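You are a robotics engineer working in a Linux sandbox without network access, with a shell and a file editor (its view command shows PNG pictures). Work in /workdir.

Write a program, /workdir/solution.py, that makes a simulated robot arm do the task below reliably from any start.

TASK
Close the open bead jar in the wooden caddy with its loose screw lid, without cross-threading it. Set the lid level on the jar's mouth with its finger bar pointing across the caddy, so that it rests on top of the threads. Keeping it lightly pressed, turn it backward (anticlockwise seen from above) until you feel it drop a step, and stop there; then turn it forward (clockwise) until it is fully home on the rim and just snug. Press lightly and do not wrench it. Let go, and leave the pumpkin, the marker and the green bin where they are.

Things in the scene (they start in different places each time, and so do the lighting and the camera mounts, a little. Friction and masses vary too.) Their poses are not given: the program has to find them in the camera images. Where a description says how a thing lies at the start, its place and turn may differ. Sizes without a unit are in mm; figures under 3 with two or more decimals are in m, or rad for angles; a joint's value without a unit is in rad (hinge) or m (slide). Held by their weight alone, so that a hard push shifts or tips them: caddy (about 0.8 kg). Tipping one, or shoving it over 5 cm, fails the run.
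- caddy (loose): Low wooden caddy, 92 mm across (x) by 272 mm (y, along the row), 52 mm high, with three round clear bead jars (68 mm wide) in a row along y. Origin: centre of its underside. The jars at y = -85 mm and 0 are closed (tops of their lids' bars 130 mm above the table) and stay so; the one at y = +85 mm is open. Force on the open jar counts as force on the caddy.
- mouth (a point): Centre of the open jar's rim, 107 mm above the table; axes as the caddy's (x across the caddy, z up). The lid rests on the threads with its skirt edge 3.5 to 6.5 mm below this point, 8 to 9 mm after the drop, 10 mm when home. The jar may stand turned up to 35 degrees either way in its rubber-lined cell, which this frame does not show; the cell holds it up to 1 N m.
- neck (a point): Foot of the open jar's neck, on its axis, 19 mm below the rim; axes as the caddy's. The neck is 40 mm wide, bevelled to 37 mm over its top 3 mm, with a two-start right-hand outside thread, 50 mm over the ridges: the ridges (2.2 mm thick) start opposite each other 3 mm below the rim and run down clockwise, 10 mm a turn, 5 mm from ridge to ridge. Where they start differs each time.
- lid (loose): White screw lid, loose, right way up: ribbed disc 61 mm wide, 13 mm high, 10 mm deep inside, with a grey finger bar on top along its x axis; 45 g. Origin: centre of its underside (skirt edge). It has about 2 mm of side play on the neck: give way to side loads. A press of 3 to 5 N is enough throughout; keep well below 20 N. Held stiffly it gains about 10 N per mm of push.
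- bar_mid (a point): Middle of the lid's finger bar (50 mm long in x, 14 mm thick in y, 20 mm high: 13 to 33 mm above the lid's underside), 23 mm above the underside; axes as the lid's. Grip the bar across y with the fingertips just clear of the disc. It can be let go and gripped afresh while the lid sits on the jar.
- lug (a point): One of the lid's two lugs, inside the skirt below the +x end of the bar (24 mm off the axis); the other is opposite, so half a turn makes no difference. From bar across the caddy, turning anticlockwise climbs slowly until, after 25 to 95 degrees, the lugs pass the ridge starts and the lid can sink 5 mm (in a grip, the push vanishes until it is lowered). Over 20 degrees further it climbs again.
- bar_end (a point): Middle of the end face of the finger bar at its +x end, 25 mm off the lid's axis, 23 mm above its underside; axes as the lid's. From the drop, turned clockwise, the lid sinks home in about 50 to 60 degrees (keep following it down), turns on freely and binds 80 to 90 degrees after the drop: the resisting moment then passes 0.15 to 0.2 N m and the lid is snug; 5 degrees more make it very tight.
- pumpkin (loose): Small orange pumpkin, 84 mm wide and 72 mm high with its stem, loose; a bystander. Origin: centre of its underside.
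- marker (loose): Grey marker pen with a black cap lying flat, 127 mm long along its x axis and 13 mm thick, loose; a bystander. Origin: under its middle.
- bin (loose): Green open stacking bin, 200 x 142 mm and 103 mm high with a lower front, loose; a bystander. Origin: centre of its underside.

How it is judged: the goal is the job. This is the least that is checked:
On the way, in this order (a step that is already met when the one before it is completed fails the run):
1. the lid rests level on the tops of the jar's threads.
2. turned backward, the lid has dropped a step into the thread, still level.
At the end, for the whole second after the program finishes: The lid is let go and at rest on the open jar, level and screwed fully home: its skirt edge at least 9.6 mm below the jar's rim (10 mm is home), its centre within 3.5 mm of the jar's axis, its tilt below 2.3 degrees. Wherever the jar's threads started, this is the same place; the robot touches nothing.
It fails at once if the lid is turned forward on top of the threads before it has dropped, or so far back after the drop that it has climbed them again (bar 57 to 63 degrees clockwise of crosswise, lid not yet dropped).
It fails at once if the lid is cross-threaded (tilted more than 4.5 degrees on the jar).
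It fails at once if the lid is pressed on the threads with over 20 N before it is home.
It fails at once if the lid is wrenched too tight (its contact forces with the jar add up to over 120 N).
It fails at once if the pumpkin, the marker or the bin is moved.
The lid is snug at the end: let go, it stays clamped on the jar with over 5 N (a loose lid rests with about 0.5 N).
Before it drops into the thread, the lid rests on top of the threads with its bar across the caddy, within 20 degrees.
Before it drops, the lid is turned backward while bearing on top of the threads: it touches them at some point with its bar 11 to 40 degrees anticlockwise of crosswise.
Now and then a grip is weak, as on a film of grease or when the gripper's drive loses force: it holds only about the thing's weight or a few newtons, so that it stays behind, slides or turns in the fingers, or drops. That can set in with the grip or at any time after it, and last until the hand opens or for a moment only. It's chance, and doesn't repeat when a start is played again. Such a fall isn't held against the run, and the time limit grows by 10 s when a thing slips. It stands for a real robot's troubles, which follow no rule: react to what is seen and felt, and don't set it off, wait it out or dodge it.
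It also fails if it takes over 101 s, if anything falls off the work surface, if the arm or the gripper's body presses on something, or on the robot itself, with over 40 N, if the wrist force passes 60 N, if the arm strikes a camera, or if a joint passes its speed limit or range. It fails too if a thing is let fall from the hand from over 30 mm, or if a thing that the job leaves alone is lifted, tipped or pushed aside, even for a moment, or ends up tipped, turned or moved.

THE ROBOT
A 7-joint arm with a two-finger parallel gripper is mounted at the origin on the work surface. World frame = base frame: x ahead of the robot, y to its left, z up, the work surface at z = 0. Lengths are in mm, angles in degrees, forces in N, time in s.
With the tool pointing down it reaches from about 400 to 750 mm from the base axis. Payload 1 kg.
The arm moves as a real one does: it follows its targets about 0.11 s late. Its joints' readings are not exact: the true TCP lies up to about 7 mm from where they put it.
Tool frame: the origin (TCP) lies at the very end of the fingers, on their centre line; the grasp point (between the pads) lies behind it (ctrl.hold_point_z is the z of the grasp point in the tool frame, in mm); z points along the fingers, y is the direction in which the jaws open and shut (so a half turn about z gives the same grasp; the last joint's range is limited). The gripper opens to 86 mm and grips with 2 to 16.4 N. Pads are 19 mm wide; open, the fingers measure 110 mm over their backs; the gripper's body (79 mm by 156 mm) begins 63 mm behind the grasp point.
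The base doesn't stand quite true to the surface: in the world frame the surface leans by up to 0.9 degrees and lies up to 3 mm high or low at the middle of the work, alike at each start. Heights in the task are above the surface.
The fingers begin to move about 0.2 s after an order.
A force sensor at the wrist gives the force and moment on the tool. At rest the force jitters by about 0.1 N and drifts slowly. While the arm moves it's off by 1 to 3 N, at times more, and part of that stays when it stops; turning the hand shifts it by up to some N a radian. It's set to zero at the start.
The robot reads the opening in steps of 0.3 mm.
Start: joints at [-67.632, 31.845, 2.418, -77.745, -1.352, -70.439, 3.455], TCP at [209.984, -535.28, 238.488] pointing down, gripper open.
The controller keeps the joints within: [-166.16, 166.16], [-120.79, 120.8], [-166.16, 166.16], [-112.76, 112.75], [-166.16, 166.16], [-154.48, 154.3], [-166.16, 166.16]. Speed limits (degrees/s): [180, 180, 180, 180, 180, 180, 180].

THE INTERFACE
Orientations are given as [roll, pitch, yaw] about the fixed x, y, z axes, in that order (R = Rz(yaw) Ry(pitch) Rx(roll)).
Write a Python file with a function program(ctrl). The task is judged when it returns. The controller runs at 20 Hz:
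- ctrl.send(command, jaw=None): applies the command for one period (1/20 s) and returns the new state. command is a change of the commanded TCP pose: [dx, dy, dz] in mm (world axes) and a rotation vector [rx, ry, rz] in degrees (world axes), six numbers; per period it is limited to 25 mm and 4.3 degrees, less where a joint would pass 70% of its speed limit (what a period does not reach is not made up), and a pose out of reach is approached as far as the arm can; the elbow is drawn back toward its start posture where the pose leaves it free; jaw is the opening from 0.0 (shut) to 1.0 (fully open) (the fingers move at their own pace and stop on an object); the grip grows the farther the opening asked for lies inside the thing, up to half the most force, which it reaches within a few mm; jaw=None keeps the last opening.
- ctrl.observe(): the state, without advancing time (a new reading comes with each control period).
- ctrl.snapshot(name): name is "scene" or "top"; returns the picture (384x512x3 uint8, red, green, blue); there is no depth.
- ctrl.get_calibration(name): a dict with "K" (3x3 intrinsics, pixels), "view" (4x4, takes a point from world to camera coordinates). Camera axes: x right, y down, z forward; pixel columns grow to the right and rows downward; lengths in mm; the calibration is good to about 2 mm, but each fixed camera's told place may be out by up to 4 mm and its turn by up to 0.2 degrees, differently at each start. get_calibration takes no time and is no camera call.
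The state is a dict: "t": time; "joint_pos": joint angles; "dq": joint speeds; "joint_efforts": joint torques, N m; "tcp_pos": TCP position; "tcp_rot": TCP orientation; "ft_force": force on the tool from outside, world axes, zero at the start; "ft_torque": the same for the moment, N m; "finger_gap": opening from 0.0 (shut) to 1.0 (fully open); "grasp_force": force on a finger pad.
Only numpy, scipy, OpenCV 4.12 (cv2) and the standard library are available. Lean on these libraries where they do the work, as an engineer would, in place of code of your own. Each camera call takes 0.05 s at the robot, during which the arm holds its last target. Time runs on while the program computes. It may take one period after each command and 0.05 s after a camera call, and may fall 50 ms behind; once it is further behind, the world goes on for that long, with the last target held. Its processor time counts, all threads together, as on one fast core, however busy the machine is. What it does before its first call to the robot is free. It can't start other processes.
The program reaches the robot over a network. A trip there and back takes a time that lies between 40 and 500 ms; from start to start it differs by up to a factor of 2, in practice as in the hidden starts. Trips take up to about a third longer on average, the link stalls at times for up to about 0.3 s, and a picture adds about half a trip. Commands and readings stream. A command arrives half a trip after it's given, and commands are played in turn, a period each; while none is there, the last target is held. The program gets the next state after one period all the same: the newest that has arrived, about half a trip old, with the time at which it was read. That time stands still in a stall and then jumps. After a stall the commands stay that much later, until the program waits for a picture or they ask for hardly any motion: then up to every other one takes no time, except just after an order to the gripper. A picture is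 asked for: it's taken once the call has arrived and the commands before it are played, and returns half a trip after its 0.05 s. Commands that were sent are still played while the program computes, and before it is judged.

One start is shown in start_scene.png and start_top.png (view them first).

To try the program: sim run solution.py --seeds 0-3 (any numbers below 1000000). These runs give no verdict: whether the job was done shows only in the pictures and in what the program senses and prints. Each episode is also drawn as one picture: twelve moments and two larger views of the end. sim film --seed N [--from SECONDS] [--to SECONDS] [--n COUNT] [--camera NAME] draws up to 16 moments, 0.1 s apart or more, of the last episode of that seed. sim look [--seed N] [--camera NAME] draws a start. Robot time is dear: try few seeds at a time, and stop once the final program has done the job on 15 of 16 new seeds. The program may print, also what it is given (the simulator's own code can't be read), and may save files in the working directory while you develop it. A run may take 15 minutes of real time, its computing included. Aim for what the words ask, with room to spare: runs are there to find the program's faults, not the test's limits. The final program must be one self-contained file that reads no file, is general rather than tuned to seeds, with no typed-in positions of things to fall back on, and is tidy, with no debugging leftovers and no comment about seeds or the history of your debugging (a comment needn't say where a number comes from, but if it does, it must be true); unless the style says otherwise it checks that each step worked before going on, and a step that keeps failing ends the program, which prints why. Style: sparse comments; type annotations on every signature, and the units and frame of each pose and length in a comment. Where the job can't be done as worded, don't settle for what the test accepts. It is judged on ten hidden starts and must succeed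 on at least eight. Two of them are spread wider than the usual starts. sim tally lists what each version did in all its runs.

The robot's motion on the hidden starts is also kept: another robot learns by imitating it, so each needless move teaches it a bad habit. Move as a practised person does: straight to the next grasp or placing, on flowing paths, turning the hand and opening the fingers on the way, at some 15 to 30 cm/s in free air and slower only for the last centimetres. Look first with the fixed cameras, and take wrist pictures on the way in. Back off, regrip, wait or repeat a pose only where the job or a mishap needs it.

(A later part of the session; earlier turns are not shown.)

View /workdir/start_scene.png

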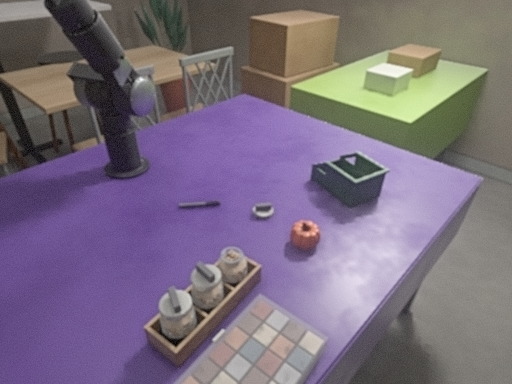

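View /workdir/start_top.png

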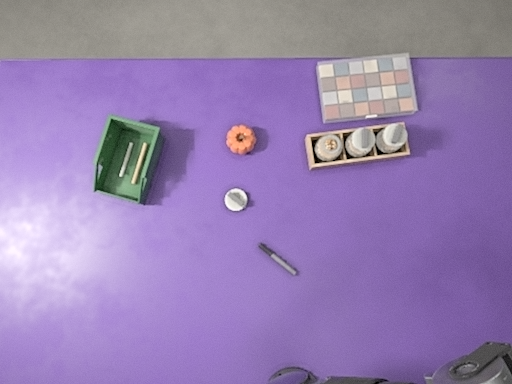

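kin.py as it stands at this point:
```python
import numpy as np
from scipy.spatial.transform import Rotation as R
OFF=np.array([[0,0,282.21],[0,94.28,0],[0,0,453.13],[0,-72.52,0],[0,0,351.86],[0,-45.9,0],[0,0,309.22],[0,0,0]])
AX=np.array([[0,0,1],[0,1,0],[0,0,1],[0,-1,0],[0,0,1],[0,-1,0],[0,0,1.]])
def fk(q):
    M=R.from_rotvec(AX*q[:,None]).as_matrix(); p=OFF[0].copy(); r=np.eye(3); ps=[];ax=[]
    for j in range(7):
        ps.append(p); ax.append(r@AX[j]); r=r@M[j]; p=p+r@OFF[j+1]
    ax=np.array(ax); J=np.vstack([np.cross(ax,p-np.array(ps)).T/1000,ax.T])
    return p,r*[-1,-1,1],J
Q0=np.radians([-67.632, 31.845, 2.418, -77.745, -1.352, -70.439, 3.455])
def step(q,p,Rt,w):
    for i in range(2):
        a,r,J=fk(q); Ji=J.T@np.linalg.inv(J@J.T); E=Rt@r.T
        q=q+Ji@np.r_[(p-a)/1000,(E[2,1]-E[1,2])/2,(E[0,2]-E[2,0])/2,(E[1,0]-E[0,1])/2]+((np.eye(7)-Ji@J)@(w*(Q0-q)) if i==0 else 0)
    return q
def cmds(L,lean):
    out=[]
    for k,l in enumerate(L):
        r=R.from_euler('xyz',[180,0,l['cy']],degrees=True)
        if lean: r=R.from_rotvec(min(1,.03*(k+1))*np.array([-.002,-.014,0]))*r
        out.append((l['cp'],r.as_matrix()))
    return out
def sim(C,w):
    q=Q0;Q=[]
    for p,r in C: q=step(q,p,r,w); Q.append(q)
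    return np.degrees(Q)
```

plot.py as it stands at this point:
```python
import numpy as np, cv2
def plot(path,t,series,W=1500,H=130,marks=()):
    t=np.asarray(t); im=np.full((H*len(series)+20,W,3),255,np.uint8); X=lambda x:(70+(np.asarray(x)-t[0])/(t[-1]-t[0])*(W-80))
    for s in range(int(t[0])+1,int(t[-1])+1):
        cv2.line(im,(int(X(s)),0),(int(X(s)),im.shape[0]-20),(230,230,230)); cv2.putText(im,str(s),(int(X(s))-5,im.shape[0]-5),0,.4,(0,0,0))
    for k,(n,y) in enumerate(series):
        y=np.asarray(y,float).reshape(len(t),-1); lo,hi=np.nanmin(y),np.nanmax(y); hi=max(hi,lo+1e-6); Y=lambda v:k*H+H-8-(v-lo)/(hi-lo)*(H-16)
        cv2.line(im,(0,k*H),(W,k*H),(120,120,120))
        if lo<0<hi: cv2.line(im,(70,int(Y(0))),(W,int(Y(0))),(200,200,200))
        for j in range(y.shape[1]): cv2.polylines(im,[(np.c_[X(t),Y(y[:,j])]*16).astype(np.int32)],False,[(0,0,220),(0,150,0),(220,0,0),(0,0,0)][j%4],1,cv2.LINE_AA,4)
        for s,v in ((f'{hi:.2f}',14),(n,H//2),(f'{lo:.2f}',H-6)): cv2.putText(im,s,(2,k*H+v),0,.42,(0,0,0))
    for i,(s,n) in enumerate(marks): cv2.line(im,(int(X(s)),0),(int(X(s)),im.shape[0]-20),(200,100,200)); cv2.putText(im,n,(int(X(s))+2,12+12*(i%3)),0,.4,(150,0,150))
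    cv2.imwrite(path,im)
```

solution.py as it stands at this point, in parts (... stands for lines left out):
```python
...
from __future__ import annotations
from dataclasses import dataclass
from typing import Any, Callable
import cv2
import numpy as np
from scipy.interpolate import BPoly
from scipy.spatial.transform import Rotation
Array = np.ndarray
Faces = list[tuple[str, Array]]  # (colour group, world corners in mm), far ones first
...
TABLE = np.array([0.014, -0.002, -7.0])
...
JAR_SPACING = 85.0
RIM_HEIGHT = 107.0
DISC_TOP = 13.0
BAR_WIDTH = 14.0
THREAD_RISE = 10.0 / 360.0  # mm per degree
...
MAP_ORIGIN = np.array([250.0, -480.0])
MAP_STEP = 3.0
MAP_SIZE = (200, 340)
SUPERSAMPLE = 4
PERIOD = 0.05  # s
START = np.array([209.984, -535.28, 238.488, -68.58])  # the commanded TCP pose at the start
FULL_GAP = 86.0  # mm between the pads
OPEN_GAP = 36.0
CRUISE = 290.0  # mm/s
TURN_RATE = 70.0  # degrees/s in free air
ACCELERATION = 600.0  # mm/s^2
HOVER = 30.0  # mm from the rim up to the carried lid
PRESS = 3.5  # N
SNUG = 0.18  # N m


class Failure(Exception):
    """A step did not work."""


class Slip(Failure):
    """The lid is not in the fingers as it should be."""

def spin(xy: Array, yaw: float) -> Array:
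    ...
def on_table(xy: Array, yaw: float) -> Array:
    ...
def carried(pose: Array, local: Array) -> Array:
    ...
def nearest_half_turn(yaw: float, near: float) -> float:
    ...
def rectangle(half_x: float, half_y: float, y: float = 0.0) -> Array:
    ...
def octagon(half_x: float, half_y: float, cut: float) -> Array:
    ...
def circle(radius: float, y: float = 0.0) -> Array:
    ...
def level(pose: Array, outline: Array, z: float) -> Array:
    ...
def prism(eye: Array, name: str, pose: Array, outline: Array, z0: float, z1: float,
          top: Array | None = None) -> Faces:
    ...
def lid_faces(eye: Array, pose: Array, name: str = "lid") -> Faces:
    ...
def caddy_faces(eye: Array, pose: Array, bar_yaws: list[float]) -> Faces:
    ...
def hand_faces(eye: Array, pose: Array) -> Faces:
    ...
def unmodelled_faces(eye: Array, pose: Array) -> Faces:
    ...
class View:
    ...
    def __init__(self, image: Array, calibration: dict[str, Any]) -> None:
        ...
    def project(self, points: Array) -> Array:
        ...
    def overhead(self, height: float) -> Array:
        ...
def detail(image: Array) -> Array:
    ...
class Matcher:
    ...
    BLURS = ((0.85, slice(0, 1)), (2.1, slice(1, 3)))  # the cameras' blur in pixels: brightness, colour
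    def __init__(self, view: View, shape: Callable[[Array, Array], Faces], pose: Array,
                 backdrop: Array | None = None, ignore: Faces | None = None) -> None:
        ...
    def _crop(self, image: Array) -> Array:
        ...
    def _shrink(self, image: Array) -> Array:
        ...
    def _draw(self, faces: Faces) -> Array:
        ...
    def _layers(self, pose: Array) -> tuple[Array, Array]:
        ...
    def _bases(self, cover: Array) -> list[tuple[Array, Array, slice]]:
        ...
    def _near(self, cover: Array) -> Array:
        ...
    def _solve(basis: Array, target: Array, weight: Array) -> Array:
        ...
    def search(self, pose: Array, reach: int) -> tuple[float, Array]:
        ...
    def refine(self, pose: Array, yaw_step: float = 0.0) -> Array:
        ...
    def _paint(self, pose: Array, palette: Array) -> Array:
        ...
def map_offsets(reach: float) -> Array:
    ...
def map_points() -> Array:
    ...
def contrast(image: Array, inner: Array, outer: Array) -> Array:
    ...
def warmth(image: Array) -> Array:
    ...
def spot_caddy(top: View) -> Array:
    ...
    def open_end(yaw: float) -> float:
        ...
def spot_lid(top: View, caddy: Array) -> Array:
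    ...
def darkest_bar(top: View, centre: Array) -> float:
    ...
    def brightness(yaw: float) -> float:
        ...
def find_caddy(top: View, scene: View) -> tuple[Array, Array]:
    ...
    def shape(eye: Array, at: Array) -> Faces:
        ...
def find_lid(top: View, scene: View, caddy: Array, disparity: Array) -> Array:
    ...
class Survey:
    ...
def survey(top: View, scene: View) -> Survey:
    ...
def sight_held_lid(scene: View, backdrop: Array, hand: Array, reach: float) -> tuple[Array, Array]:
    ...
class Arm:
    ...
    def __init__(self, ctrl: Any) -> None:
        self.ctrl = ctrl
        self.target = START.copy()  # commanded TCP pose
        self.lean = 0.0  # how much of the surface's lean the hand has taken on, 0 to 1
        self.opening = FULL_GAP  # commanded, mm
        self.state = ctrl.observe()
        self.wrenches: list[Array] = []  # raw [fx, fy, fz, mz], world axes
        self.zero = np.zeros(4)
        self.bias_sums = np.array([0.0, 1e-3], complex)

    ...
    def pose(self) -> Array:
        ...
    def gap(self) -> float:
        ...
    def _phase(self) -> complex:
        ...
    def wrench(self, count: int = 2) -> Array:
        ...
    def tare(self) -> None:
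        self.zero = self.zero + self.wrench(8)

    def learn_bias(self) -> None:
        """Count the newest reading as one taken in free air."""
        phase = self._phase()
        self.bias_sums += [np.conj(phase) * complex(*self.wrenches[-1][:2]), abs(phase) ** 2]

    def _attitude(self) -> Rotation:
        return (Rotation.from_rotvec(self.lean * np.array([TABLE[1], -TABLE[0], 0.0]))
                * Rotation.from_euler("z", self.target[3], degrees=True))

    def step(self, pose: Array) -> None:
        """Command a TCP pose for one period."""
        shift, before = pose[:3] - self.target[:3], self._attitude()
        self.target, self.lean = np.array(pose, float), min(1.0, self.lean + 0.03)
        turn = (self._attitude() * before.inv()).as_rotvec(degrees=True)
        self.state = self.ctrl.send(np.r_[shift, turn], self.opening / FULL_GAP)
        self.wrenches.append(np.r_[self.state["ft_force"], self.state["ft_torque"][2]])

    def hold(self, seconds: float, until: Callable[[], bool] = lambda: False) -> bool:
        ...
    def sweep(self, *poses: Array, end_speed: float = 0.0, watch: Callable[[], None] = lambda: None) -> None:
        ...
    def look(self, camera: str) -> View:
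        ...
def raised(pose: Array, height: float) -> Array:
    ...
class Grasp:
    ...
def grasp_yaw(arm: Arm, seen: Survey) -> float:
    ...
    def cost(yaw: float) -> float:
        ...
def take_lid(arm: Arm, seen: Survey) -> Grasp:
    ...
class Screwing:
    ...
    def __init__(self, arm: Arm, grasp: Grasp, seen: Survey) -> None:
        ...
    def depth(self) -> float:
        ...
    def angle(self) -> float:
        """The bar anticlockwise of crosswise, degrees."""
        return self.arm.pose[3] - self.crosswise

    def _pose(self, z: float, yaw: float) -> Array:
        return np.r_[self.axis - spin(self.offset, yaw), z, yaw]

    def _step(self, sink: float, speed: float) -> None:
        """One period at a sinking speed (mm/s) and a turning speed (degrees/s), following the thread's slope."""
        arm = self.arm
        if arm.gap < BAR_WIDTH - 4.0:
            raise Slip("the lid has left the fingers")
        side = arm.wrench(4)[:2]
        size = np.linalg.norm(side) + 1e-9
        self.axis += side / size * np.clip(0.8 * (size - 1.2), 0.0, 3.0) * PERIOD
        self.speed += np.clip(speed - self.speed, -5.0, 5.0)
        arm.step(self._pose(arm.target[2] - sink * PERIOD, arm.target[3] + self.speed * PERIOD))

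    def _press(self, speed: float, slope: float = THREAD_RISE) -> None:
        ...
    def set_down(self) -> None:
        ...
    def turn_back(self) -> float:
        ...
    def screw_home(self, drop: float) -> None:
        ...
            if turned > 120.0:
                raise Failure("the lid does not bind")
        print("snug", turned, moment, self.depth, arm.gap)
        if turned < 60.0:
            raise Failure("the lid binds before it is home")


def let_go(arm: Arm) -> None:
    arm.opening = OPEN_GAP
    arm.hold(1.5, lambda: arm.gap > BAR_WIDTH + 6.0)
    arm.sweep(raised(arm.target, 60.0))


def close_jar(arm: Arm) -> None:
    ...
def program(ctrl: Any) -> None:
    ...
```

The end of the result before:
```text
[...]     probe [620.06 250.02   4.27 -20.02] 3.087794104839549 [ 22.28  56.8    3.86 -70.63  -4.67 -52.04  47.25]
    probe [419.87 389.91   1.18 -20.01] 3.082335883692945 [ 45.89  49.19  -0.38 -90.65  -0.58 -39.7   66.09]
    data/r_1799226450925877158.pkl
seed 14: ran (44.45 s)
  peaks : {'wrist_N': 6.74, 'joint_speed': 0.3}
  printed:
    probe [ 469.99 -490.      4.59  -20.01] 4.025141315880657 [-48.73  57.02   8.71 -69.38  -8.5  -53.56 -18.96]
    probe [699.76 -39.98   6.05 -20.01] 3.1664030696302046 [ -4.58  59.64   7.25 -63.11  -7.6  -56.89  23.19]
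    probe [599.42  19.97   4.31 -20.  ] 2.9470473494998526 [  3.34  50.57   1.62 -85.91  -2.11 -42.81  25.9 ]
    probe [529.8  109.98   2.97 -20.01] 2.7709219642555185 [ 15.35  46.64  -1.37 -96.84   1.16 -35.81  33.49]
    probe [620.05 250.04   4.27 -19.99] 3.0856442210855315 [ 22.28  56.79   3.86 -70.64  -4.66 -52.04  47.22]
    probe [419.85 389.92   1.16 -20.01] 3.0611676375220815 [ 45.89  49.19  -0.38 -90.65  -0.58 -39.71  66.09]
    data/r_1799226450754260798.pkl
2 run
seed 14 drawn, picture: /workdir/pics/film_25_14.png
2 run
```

```bash
cd /workdir; cp data/run3.pkl data/calrun3.pkl; cp data/run14.pkl data/calrun14.pkl; cat > ids2.py <<'E'
import pickle,numpy as np
from kin import *
from plot import plot
from scipy.optimize import least_squares
np.set_printoptions(precision=3,suppress=True,linewidth=220)
L=pickle.load(open('data/calrun3.pkl','rb'))['log']; C=cmds(L,True)[-238:]; L=L[-238:]; g=lambda n:np.array([l[n] for l in L])
print(np.diff(g('t')).max())
q=g('joint_pos'); tau=g('joint_efforts'); J=fk(np.radians(q[0]))[2]; dq=np.degrees((np.linalg.pinv(J)[:,:3]@(g('cp')-g('cp')[0]).T/1000).T)
n=np.linalg.svd(J)[2][-1]; n/=n[2]; from scipy.ndimage import uniform_filter1d as U
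s=U(q[:,2]-q[:10,2].mean(),40,mode='nearest'); qc=q[:10].mean(0)+dq+s[:,None]*n
plot('pics/p.png',np.arange(len(L))*.05,[('p',np.c_[g('tcp_pos')-g('cp')[0]])]+sum([[(f'q{j+1}',np.c_[q[:,j],qc[:,j]]),('tau',tau[:,j])] for j in (0,1,3,5)],[]),H=140)
E
python3 ids2.py
```

View /workdir/pics/p.png

```text
0.10000000000000142
```

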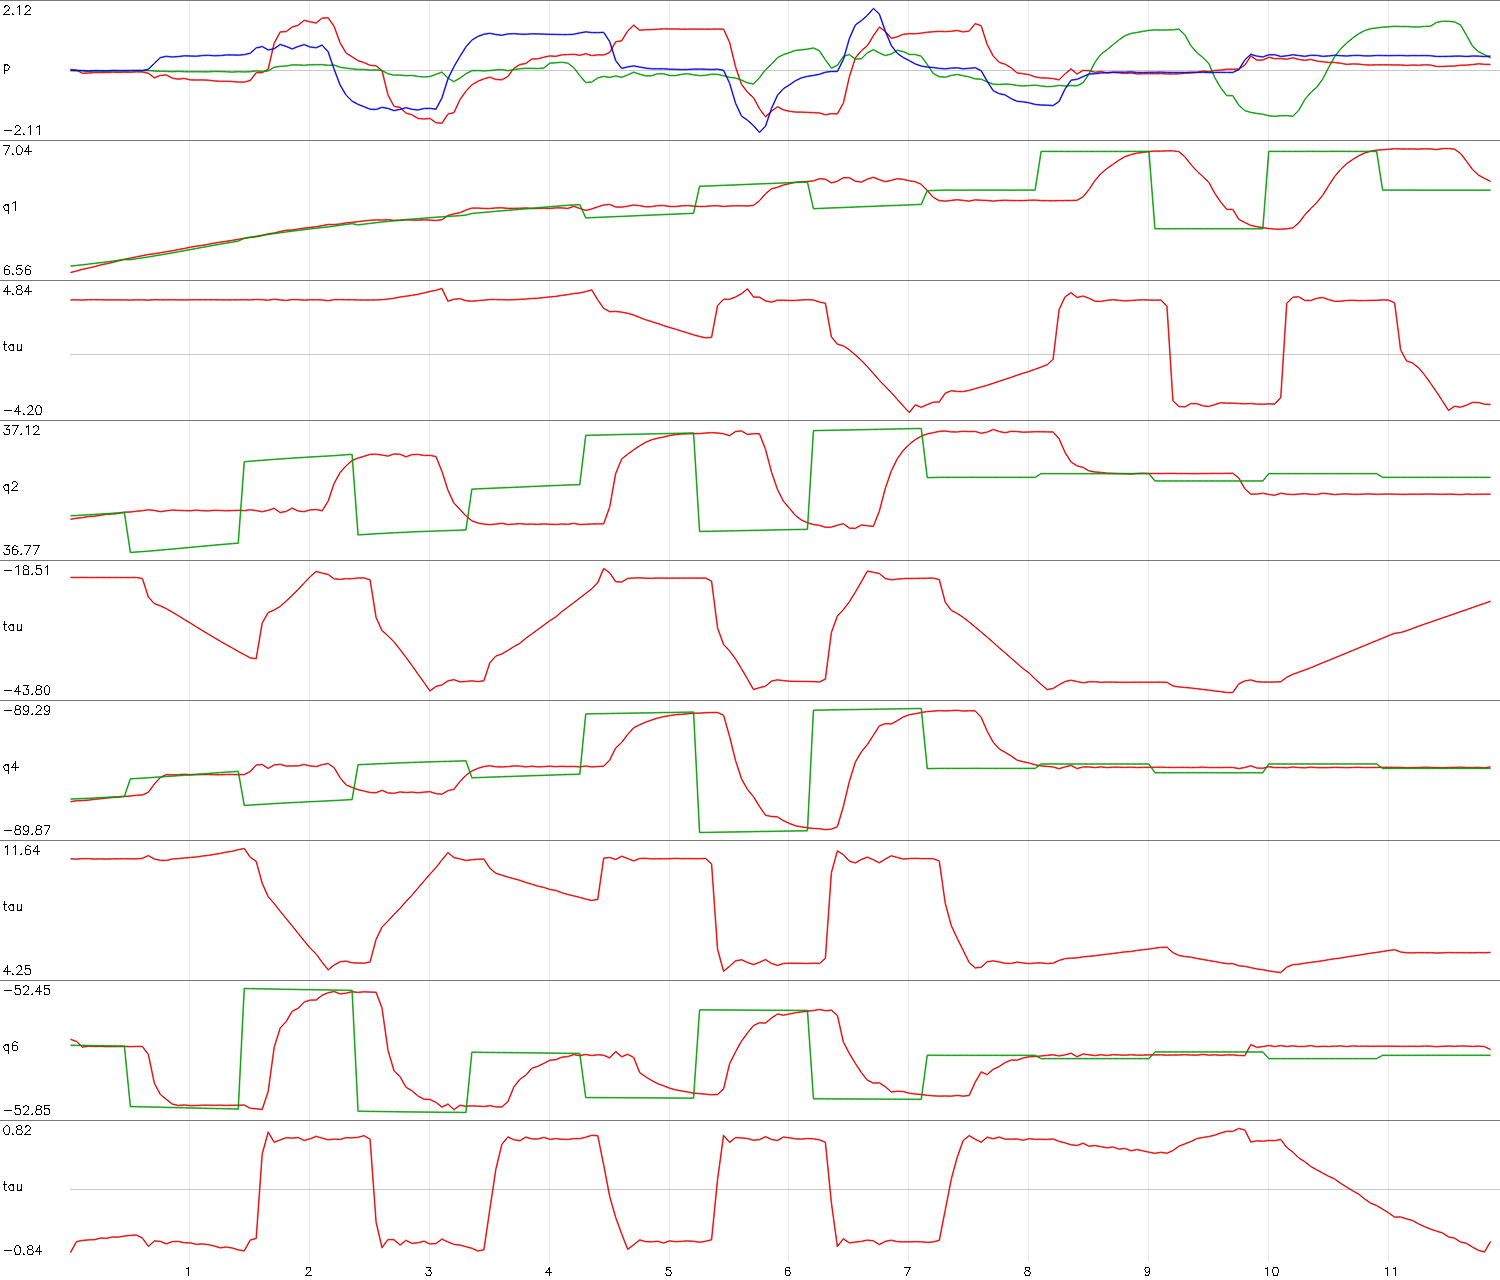

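```bash
cd /workdir; cat > fake.py <<'E'
"""Rough stand-in for the arm's servo, the link and the thread (vertical contact only)."""
import numpy as np
from kin import *
KP=np.degrees([45,45,25,19,8,5,3.]); FR=np.array([3.6,10.3,3,3.0,.8,.65,.3]); W=np.array([0,.033,.036,.035,0,.03,0])
LEAN=R.from_rotvec([-.002,-.014,0])
class Fake:
    def __init__(s,rng,pose,frm,drop,rim,lag=3,stalls=True,fs=1.):
        s.rng=rng; s.drop=drop; s.rim=rim; s.cross=pose[3]; s.lag=lag; s.stalls=stalls; s.fr=FR*fs
        q=Q0; RR=lambda y:(LEAN*R.from_euler('xyz',[180,0,y],degrees=True)).as_matrix()
        pol=lambda p:np.array([np.hypot(p[0],p[1]),np.arctan2(p[1],p[0]),p[2],p[3]]); a=pol([210,-535,238,-68.6])
        for b,n in ((pol(frm),80),(pol(frm),40),(pol(pose),45),(pol(pose),6)):
            for u in np.linspace(0,1,n): c=a+(b-a)*u; q=step(q,np.array([c[0]*np.cos(c[1]),c[0]*np.sin(c[1]),c[2]]),RR(c[3]),W)
            a=b
        s.qc=q.copy(); s.q=q.copy(); s.ref=q.copy(); s.v=np.zeros(7); s.I=np.zeros(7); s.p=np.array(pose[:3],float); s.R=RR(pose[3]); s.t=0; s.queue=[]; s.out=[]; s.F=0; s.M=0; s.inside=False; s.stall=0; s.log=[]; s.tau=np.zeros(7)
        s.out=[s.read()]*(lag+1)
    def read(s):
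        p,r,J=fk(s.q); e=R.from_matrix(r).as_euler('xyz',degrees=True); n=s.rng.normal
        return dict(t=s.t,tcp_pos=p,tcp_rot=e,joint_pos=np.degrees(s.q),joint_efforts=s.tau.copy(),ft_force=np.array([n(0,.2),n(0,.2),s.F+n(0,.25)]),ft_torque=np.array([0,0,s.M+n(0,.012)]),finger_gap=14/86,grasp_force=8.2)
    def observe(s): return s.out[0]
    def send(s,c,jaw=None):
        s.queue.append(np.array(c,float))
        if s.stalls and s.rng.random()<.006: s.stall=s.rng.integers(2,7)
        q0=s.qc.copy()
        if s.stall: s.stall-=1
        else:
            for i in range(2 if len(s.queue)>1 and abs(s.queue[0][:3]).max()<.1 and abs(s.queue[0][3:]).max()<.1 else 1):
                c=s.queue.pop(0); s.p=s.p+c[:3]; s.R=R.from_rotvec(c[3:],degrees=True).as_matrix()@s.R; s.qc=step(s.qc,s.p,s.R,W)
        p,r,J=fk(s.q); qa=s.q.copy(); yaw=np.degrees(np.arctan2(r[1,0],r[0,0])); N=25; dt=.05/N; fast=abs(s.qc-q0).max()/.05>.28; pk=0
        for k in range(N):
            qc=q0+(s.qc-q0)*(k+1)/N; s.ref+=(qc-s.ref)*dt/.11; d=J@(s.q-qa); depth=s.rim-p[2]-d[2]*1000; a=yaw+np.degrees(d[5])-s.cross
            top=3.5+(s.drop-a)/36
            if not s.inside and a>s.drop and depth>top+.5: s.inside=True; s.tdrop=a
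            floor=min(top+5,10) if s.inside else (top if a<s.drop else 99); ceil=min(top+4.2,9.99) if s.inside and a<s.drop and depth>7.5 else -99
            s.F=28*(max(0,depth-floor)-max(0,ceil-depth)); pk=max(pk,s.F)
            s.M=-np.sign(s.v[6])*-.008*abs(s.F)*(abs(s.v[6])>1e-3)+(min(.27,max(0,s.drop-82-a)*.04) if s.inside else 0)
            s.tau=KP*(qc-s.q)+s.I; net=s.tau+J[2]*s.F; hold=s.fr*np.where(abs(s.v)>1e-4,1,1.15)
            s.v=np.where(abs(net)>hold,(net-np.sign(net)*s.fr)/(KP*.11),0); s.q=s.q+s.v*dt
            if not fast and abs(s.F)<5: s.I+=KP*(s.ref-s.q)/.33*dt
        s.t+=.05; s.out=s.out[1:]+[s.read()]; s.log.append([s.t,s.F,depth,s.rim-s.p[2],a,s.tau[1],s.tau[3],s.M,s.inside,*(p[:2])])
        if s.t>60: raise TimeoutError
        return s.out[0]
E
cat > tf.py <<'E'
import sys,numpy as np,io,contextlib
import solution as P
from fake import *
from plot import plot
from multiprocessing import Pool
np.set_printoptions(precision=1,suppress=True,linewidth=200)
def one(k,draw=False):
    rng=np.random.default_rng(k); pose=np.array([rng.uniform(430,640),rng.uniform(-200,110),153.,rng.uniform(-25,25)]); frm=[rng.uniform(450,600),rng.uniform(120,330),40,rng.uniform(-90,90)]
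    drop=rng.uniform(25,95); lag=rng.integers(2,5); f=Fake(rng,pose,frm,drop,123.,lag,fs=rng.uniform(.9,1.1)); arm=P.Arm(f); arm.target=pose.copy(); arm.lean=1.; arm.opening=0; arm.hold(.4)
    S=P.Screwing.__new__(P.Screwing); S.arm=arm; S.rim=123.+rng.normal(0,.4); S.crosswise=pose[3]; S.offset=np.array([rng.normal(0,2),0]); S.axis=pose[:2]+P.spin(S.offset,pose[3])+rng.normal(0,2,2); S.speed=0.; arm.learn_bias=lambda:None
    S.__dict__.update(getattr(P,'_INIT',{})); T=[];why=''
    try:
        with contextlib.redirect_stdout(io.StringIO()):
            S.set_down(); T.append(f.t); d=S.turn_back(); T.append(f.t); S.screw_home(d); T.append(f.t); arm.hold(.6)
    except (P.Failure,TimeoutError) as e: why=repr(e)
    L=np.array(f.log)
    if draw:
        L2=L[L[:,0]>T[0]-1]; plot(f'pics/f{k}.png',L2[:,0],[('F',L2[:,1]),('-depth',-L2[:,2:4]),('angle',L2[:,4]),('tau2',L2[:,5]),('tau4',L2[:,6]),('xy',L2[:,9:]-L2[0,9:])],W=900,H=100,marks=[(t,'') for t in T])
    if why: return f'{k} FAIL {why} drop {drop:.0f} peak {L[:,1].max():.1f}',None
    b=L[(L[:,0]>T[0])&(L[:,4]<drop)&(L[:,8]==0)]; fw=L[L[:,0]>T[1]]
    r=np.array([b[:,1].max(),np.median(b[:,1]),(b[:,1]<1).mean()*100,L[:,4].max()-drop,d-drop,fw[:,1].max(),fw[:,1].min(),drop-82-L[-1,4],T[1]-T[0],T[2]-T[1]])
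    return f'{k} drop {drop:.0f} lag {lag} {r}',r
if __name__=='__main__':
    if sys.argv[1]=='d':
        import cv2
        ks=list(map(int,sys.argv[2:]))
        for k in ks: print(one(k,True)[0])
        I=[cv2.imread(f'pics/f{k}.png') for k in ks]; cv2.imwrite('pics/p.png',np.vstack([np.hstack(I[i:i+2]) for i in range(0,len(I),2)]))
    else:
        O=Pool(4).map(one,range(int(sys.argv[1]))); print('back: max med off% | over derr | fwd max min past | times')
        for o in O:
            if o[1] is None or len(sys.argv)>2: print(o[0])
        r=np.array([o[1] for o in O if o[1] is not None]); print('mean',r.mean(0)); print('max ',r.max(0)); print('min ',r.min(0))
E
export OMP_NUM_THREADS=1 OPENBLAS_NUM_THREADS=1; time python3 tf.py 12 v; python3 tf.py d 0 1 2 3
```

View /workdir/pics/p.png

```text
back: max med off% | over derr | fwd max min past | times
0 drop 67 lag 4 [ 6.4  4.7  0.   7.3  0.4 20.6  2.   5.9  6.3  4.8]
1 FAIL Failure('the lid binds before it is home') drop 83 peak 26.9
2 drop 38 lag 4 [23.6  6.4 39.  10.5  0.9 19.2  3.2  8.   6.5  5.1]
3 drop 59 lag 2 [25.5  4.8 42.3 11.2  0.7 21.5 -9.5  7.7  8.6  6. ]
4 drop 81 lag 3 [19.9  3.7  0.   8.   0.1 20.7  2.  10.   8.   5. ]
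5 drop 54 lag 2 [19.9  4.7  0.   8.3  0.7 18.7  2.5  6.2  6.5  5. ]
6 drop 72 lag 4 [24.5  3.7  0.   7.1  0.1 21.6 -6.8  8.   7.4  5.5]
7 drop 25 lag 3 [25.1 12.6  0.   7.2  0.1 21.2  2.9  5.8  4.7  4.8]
8 drop 56 lag 3 [19.6  3.8  0.   7.2  0.4 18.  -5.7  5.9  5.8  6.7]
9 drop 85 lag 4 [21.3  5.4 40.4 13.6  0.3 23.8 -4.5  6.6 11.6  7.2]
10 drop 73 lag 3 [16.2  4.3  0.   7.   0.9 19.8  3.5  6.   7.1  4.9]
11 drop 30 lag 3 [28.   5.5 44.8  8.9  0.5 22.5 -8.3  4.9  5.3  5.5]
mean [20.9  5.4 15.1  8.8  0.5 20.7 -1.7  6.8  7.   5.5]
max  [28.  12.6 44.8 13.6  0.9 23.8  3.5 10.  11.6  7.2]
min  [ 6.4  3.7  0.   7.   0.1 18.  -9.5  4.9  4.7  4.8]
0 drop 67 lag 4 [ 6.4  4.7  0.   7.3  0.4 20.6  2.   5.9  6.3  4.8]
1 FAIL Failure('the lid binds before it is home') drop 83 peak 26.9
2 drop 38 lag 4 [23.6  6.4 39.  10.5  0.9 19.2  3.2  8.   6.5  5.1]
3 drop 59 lag 2 [25.5  4.8 42.3 11.2  0.7 21.5 -9.5  7.7  8.6  6. ]

real	0m2.040s
user	0m5.662s
sys	0m0.103s
```

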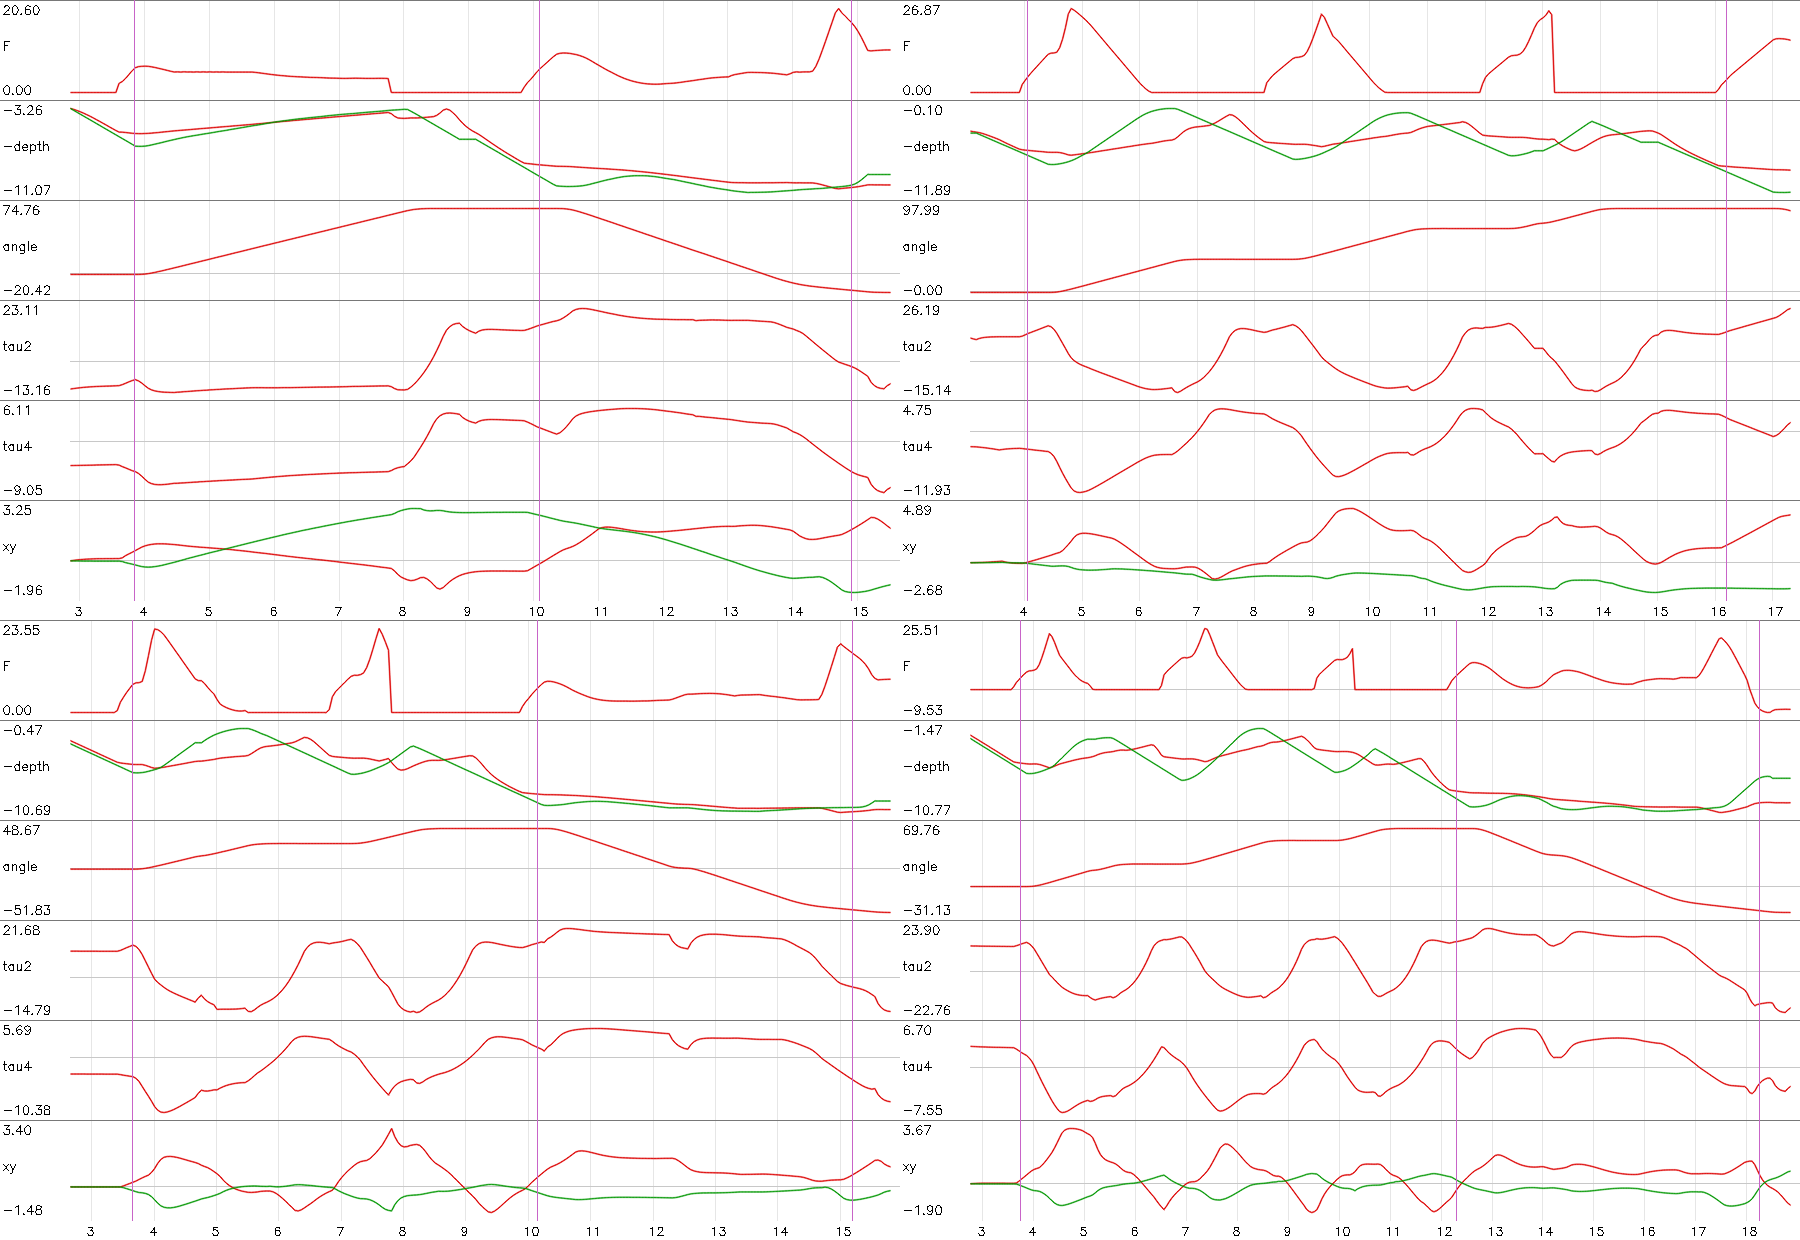

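```bash
cd /workdir; python3 - <<'E'
import pickle,glob,numpy as np
np.set_printoptions(precision=3,suppress=True,linewidth=220)
L=[l for f in glob.glob('data/e_*')+['data/calrun3.pkl','data/calrun14.pkl','data/firstrun2.pkl','data/first3.pkl'] for l in pickle.load(open(f,'rb'))['log']]
g=lambda n:np.array([l[n] for l in L]); q=np.radians(g('joint_pos')); p=g('tcp_pos'); dq=g('dq'); tau=g('joint_efforts'); F=g('ft_force')[:,2]
from scipy.ndimage import minimum_filter1d as mn, maximum_filter1d as mx
r=(p[:,0]*np.cos(q[:,0])+p[:,1]*np.sin(q[:,0]))/1000; A=np.c_[np.sin(q[:,1]),r,np.ones(len(r))]
X={}
for s in (1,-1):
    m=(mn(s*dq[:,1],7)>.15)&(mx(abs(dq[:,1]),7)<4)&(abs(F)<1); x=np.linalg.lstsq(A[m],tau[m,1],rcond=None)[0]; X[s]=x; print(s,m.sum(),x,(A[m]@x-tau[m,1]).std())
m=(p[:,2]>110)&(p[:,2]<150); a,b=A[m]@X[1],A[m]@X[-1]; print(np.polyfit(a,b,1),a.min(),a.max(),(a-b).min(),(a-b).max())
E
```

```text
1 1006 [-22.542 -27.73    8.611] 0.19404306179460712
-1 240 [-23.623 -31.441 -10.151] 0.27064083880103257
[  1.093 -19.573] -28.662707354920446 -11.470130977180084 20.638250815907714 22.224351521972647
```

```bash
cd /workdir; python3 - <<'E'
s=open('fake.py').read()
s=s.replace("joint_efforts=s.tau.copy()","joint_efforts=s.tau+np.eye(7)[1]*(-23.6*np.sin(s.q[1])-.0314*(p[0]*np.cos(s.q[0])+p[1]*np.sin(s.q[0]))+.15)")
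open('fake.py','w').write(s)
s=open('tf.py').read()
s=s.replace("arm.lean=1.;","arm.lean=1.; arm.sent=arm._command();").replace("arm.hold(.6)","arm.ctrl.F and None; P.let_go(arm) if 0 else arm.hold(.05)").replace("drop-82-L[-1,4]","drop-82-(arm.target[3]-pose[3])").replace("fs=rng.uniform(.9,1.1)","fs=rng.uniform(.95,1.07)")
open('tf.py','w').write(s)
s=open('solution.py').read()
s=s.replace('''SNUG = 0.18  # N m
''','''SNUG = 0.15  # N m
THREAD_RATE = 14.0  # degrees/s on the jar
BITE = 0.4  # mm by which the hand is commanded into the thread; the servo makes about 5 N of it

# The shoulder joint, from the arm's logged torques. Its friction is worth some 4 mm at the TCP.
SHOULDER = np.array([0.0, 0.0, 282.0])  # a point on its axis, world mm
SHOULDER_RISING = np.array([-23.6, -0.0314, -10.15])  # N m while rising, on [sin(angle), TCP's reach in mm, 1]
SHOULDER_GAIN = 45.0  # N m per degree
SHOULDER_SETTLE = 0.33  # s, the servo's integral time
''')
s=s.replace('''        self.opening = FULL_GAP''','''        self.nudge = np.zeros(3)  # passing turn of the shoulder on top of the target: world rotation vector, degrees
        self.sent = self._command()
        self.opening = FULL_GAP''')
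a=s.index("    def _attitude"); b=s.index("        self.wrenches.append")
s=s[:a]+'''    def ready_to_rise(self) -> None:
        """Take up the shoulder's friction at once; left stuck, it would let the other joints drive the hand down."""
        base, shoulder = np.radians(self.state["joint_pos"][:2])
        reach = self.pose[:2] @ [np.cos(base), np.sin(base)]
        rising = SHOULDER_RISING @ [np.sin(shoulder), reach, 1.0] + self.wrench(1)[2] * reach / 1000
        slack = np.clip(self.state["joint_efforts"][1] - rising, 0.0, 22.0)
        self.nudge = K['kick'] * slack / SHOULDER_GAIN * np.array([np.sin(base), -np.cos(base), 0.0])

    def _command(self) -> tuple[Array, Rotation]:
        nudge = Rotation.from_rotvec(self.nudge, degrees=True)
        lean = Rotation.from_rotvec(self.lean * np.array([TABLE[1], -TABLE[0], 0.0]))
        return (SHOULDER + nudge.apply(self.target[:3] - SHOULDER),
                nudge * lean * Rotation.from_euler("z", self.target[3], degrees=True))

    def step(self, pose: Array) -> None:
        """Command a TCP pose for one period."""
        self.target, self.lean = np.array(pose, float), min(1.0, self.lean + 0.03)
        before, self.sent = self.sent, self._command()
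        self.nudge *= np.exp(-PERIOD / K['ti'])
        turn = (self.sent[1] * before[1].inv()).as_rotvec(degrees=True)
        self.state = self.ctrl.send(np.r_[self.sent[0] - before[0], turn], self.opening / FULL_GAP)
'''+s[b:]
a=s.index("    def _step("); b=s.index("def let_go")
s=s[:a]+'''    def _step(self, depth: float, speed: float = 0.0) -> None:
        """Command a depth (mm) and a turning speed (degrees/s) for one period."""
        arm = self.arm
        if arm.gap < BAR_WIDTH - 4.0:
            raise Slip("the lid has left the fingers")
        side = arm.wrench(4)[:2]
        size = np.linalg.norm(side) + 1e-9
        self.axis += side / size * np.clip(0.8 * (size - 1.2), 0.0, 3.0) * PERIOD
        self.speed += np.clip(speed - self.speed, -K['acc'], K['acc']) if speed else -self.speed
        arm.step(self._pose(self.rim - depth, arm.target[3] + self.speed * PERIOD))

    def _lower(self, limit: float) -> None:
        """Lower the lid until it bears, then ease the command back to where it stands."""
        arm = self.arm
        while arm.wrench()[2] < 1.2:
            if self.depth > limit:
                raise Failure("the lid met no thread")
            self._step(self.rim - arm.target[2] + K['vl'] * PERIOD)
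        self._step(self.depth)

    def set_down(self) -> None:
        arm = self.arm
        near = self._pose(self.rim + 5.0, self.crosswise)
        arm.sweep(raised(near, 10.0), near, end_speed=15.0)
        for _ in range(8):
            self._step(self.rim - arm.target[2] + 8.0 * PERIOD)
        arm.tare()
        self._lower(11.0)
        print("seat", self.depth)
        if self.depth < 2.0:
            raise Failure("the lid stands on the rim")

    def _ride_back(self) -> float:
        """Turn anticlockwise on the threads until the lid sinks away; give the angle at which it last bore on them."""
        arm = self.arm
        for _ in range(K['w0']):
            self._step(self.rim - arm.target[2])
        track, edge, relief = self.depth + THREAD_RISE * self.angle, self.angle, 0.0
        arm.ready_to_rise()
        for tick in range(1000):
            force, below = arm.wrench()[2], self.depth + THREAD_RISE * self.angle - track
            if force > 1.5:
                track, edge = track + 0.15 * below, self.angle
            elif below > 0.35:
                break
            turned = arm.target[3] - self.crosswise
            if turned > 108.0:
                break
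            relief = relief + K['g'] * (force - K['f0']) * PERIOD if force > K['f0'] else relief * K['dec']
            bite = K['bite'] * np.clip((tick - K['t0']) / K['t1'], K['b0'], 1.0)
            self._step(track - THREAD_RISE * turned + bite - relief, THREAD_RATE * (tick >= K['w1']))
        return edge

    def turn_back(self) -> float:
        """Turn anticlockwise until the lid has dropped; give the angle at which it did."""
        top = self.depth + THREAD_RISE * self.angle
        while self.angle < 105.0:
            edge = self._ride_back()
            self._lower(top - THREAD_RISE * self.angle + 9.0)
            sunk = self.depth + THREAD_RISE * self.angle - top
            print("drop", edge, self.angle, sunk, self.depth)
            if sunk > 3.3:
                return edge
        raise Failure("the lid did not drop into the thread")

    def screw_home(self, drop: float) -> None:
        arm, running = self.arm, []
        depth = self.depth + BITE
        while True:
            turned = drop - self.angle
            force = arm.wrench()[2]
            depth += PERIOD * np.interp(force, [-3.0, 1.0, 3.5, 6.0, 12.0], [2.0, 0.8, 0.0, 0.0, -1.5])
            depth -= THREAD_RISE * self.speed * PERIOD * (drop + self.crosswise - arm.target[3] < 54.0)
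            self._step(depth, -THREAD_RATE)
            moment = arm.wrench(2)[3]
            if turned < 66.0:
                running.append(moment)
            moment -= np.median(running[-15:])
            if moment > SNUG:
                break
            if turned > 120.0:
                raise Failure("the lid does not bind")
        print("snug", turned, moment, self.depth, arm.gap)
        if turned < 60.0:
            raise Failure("the lid binds before it is home")


'''+s[b:]
s=s.replace("class Failure(","import os,json\nK=dict(kick=1.,ti=.33,acc=2.,vl=3.,w0=4,w1=0,g=.3,f0=7.,dec=.7,bite=.4,t0=6,t1=10,b0=0.);K.update(eval('dict('+os.environ.get('K','')+')'))\nclass Failure(")
open('solution.py','w').write(s)
E
export OMP_NUM_THREADS=1 OPENBLAS_NUM_THREADS=1; python3 tf.py 16 v; python3 tf.py d 1 2 3 4
```

View /workdir/pics/p.png

```text
back: max med off% | over derr | fwd max min past | times
0 drop 67 lag 4 [ 5.5  5.4  0.   8.9  0.3  8.6  2.9 12.1  8.   7.5]
1 drop 83 lag 2 [19.3 11.4  0.  25.6  0.1  9.7  2.9 17.  10.3  9.1]
2 drop 38 lag 4 [16.6 10.5  0.   6.7  0.1  7.6  3.  15.   5.9  7.6]
3 drop 59 lag 2 [ 7.1  5.7 18.9  6.7  0.2  7.7  3.2  9.4  7.   7.2]
4 drop 81 lag 3 [ 5.4  5.3 14.4  5.7  0.7  7.3  1.1 13.8  8.7  7.4]
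5 drop 54 lag 2 [ 5.8  5.2 13.3  7.4  0.4  7.1  3.  10.8  6.8  7.3]
6 drop 72 lag 4 [21.  11.5  0.   5.6  0.3  5.2  2.9 10.5  8.7  7.2]
7 drop 25 lag 3 [18.5 12.7  0.   4.8  0.2  7.9  3.  12.7  5.4  7.3]
8 drop 56 lag 3 [ 5.7  5.3 23.9  5.3  0.2  5.2  3.1  8.   6.6  7. ]
9 drop 85 lag 4 [19.8  9.7  2.9 10.   0.1  8.3  2.9 17.2  9.4  8. ]
10 drop 73 lag 3 [ 5.4  5.2 23.   5.2  0.2  5.2  2.5 15.   7.8  7.5]
11 drop 30 lag 3 [23.6 13.8  0.   6.6  0.6  7.5  3.   9.5  5.4  7.2]
12 drop 72 lag 3 [ 5.8  5.7 19.8  5.2  0.1  5.2  3.1  9.5  7.7  7.1]
13 drop 68 lag 4 [12.3  5.9  0.   9.1  0.5  8.   2.9 18.9  8.   8. ]
14 drop 78 lag 2 [ 7.3  5.4 10.2  9.2  0.6  9.2  2.7 13.2  8.9  7.6]
15 drop 75 lag 3 [ 5.5  5.4 20.7  5.3  0.2  5.2  2.9  8.7  8.   7. ]
mean [11.5  7.8  9.2  8.   0.3  7.2  2.8 12.6  7.6  7.5]
max  [23.6 13.8 23.9 25.6  0.7  9.7  3.2 18.9 10.3  9.1]
min  [5.4 5.2 0.  4.8 0.1 5.2 1.1 8.  5.4 7. ]
1 drop 83 lag 2 [19.3 11.4  0.  25.6  0.1  9.7  2.9 17.  10.3  9.1]
2 drop 38 lag 4 [16.6 10.5  0.   6.7  0.1  7.6  3.  15.   5.9  7.6]
3 drop 59 lag 2 [ 7.1  5.7 18.9  6.7  0.2  7.7  3.2  9.4  7.   7.2]
4 drop 81 lag 3 [ 5.4  5.3 14.4  5.7  0.7  7.3  1.1 13.8  8.7  7.4]
```

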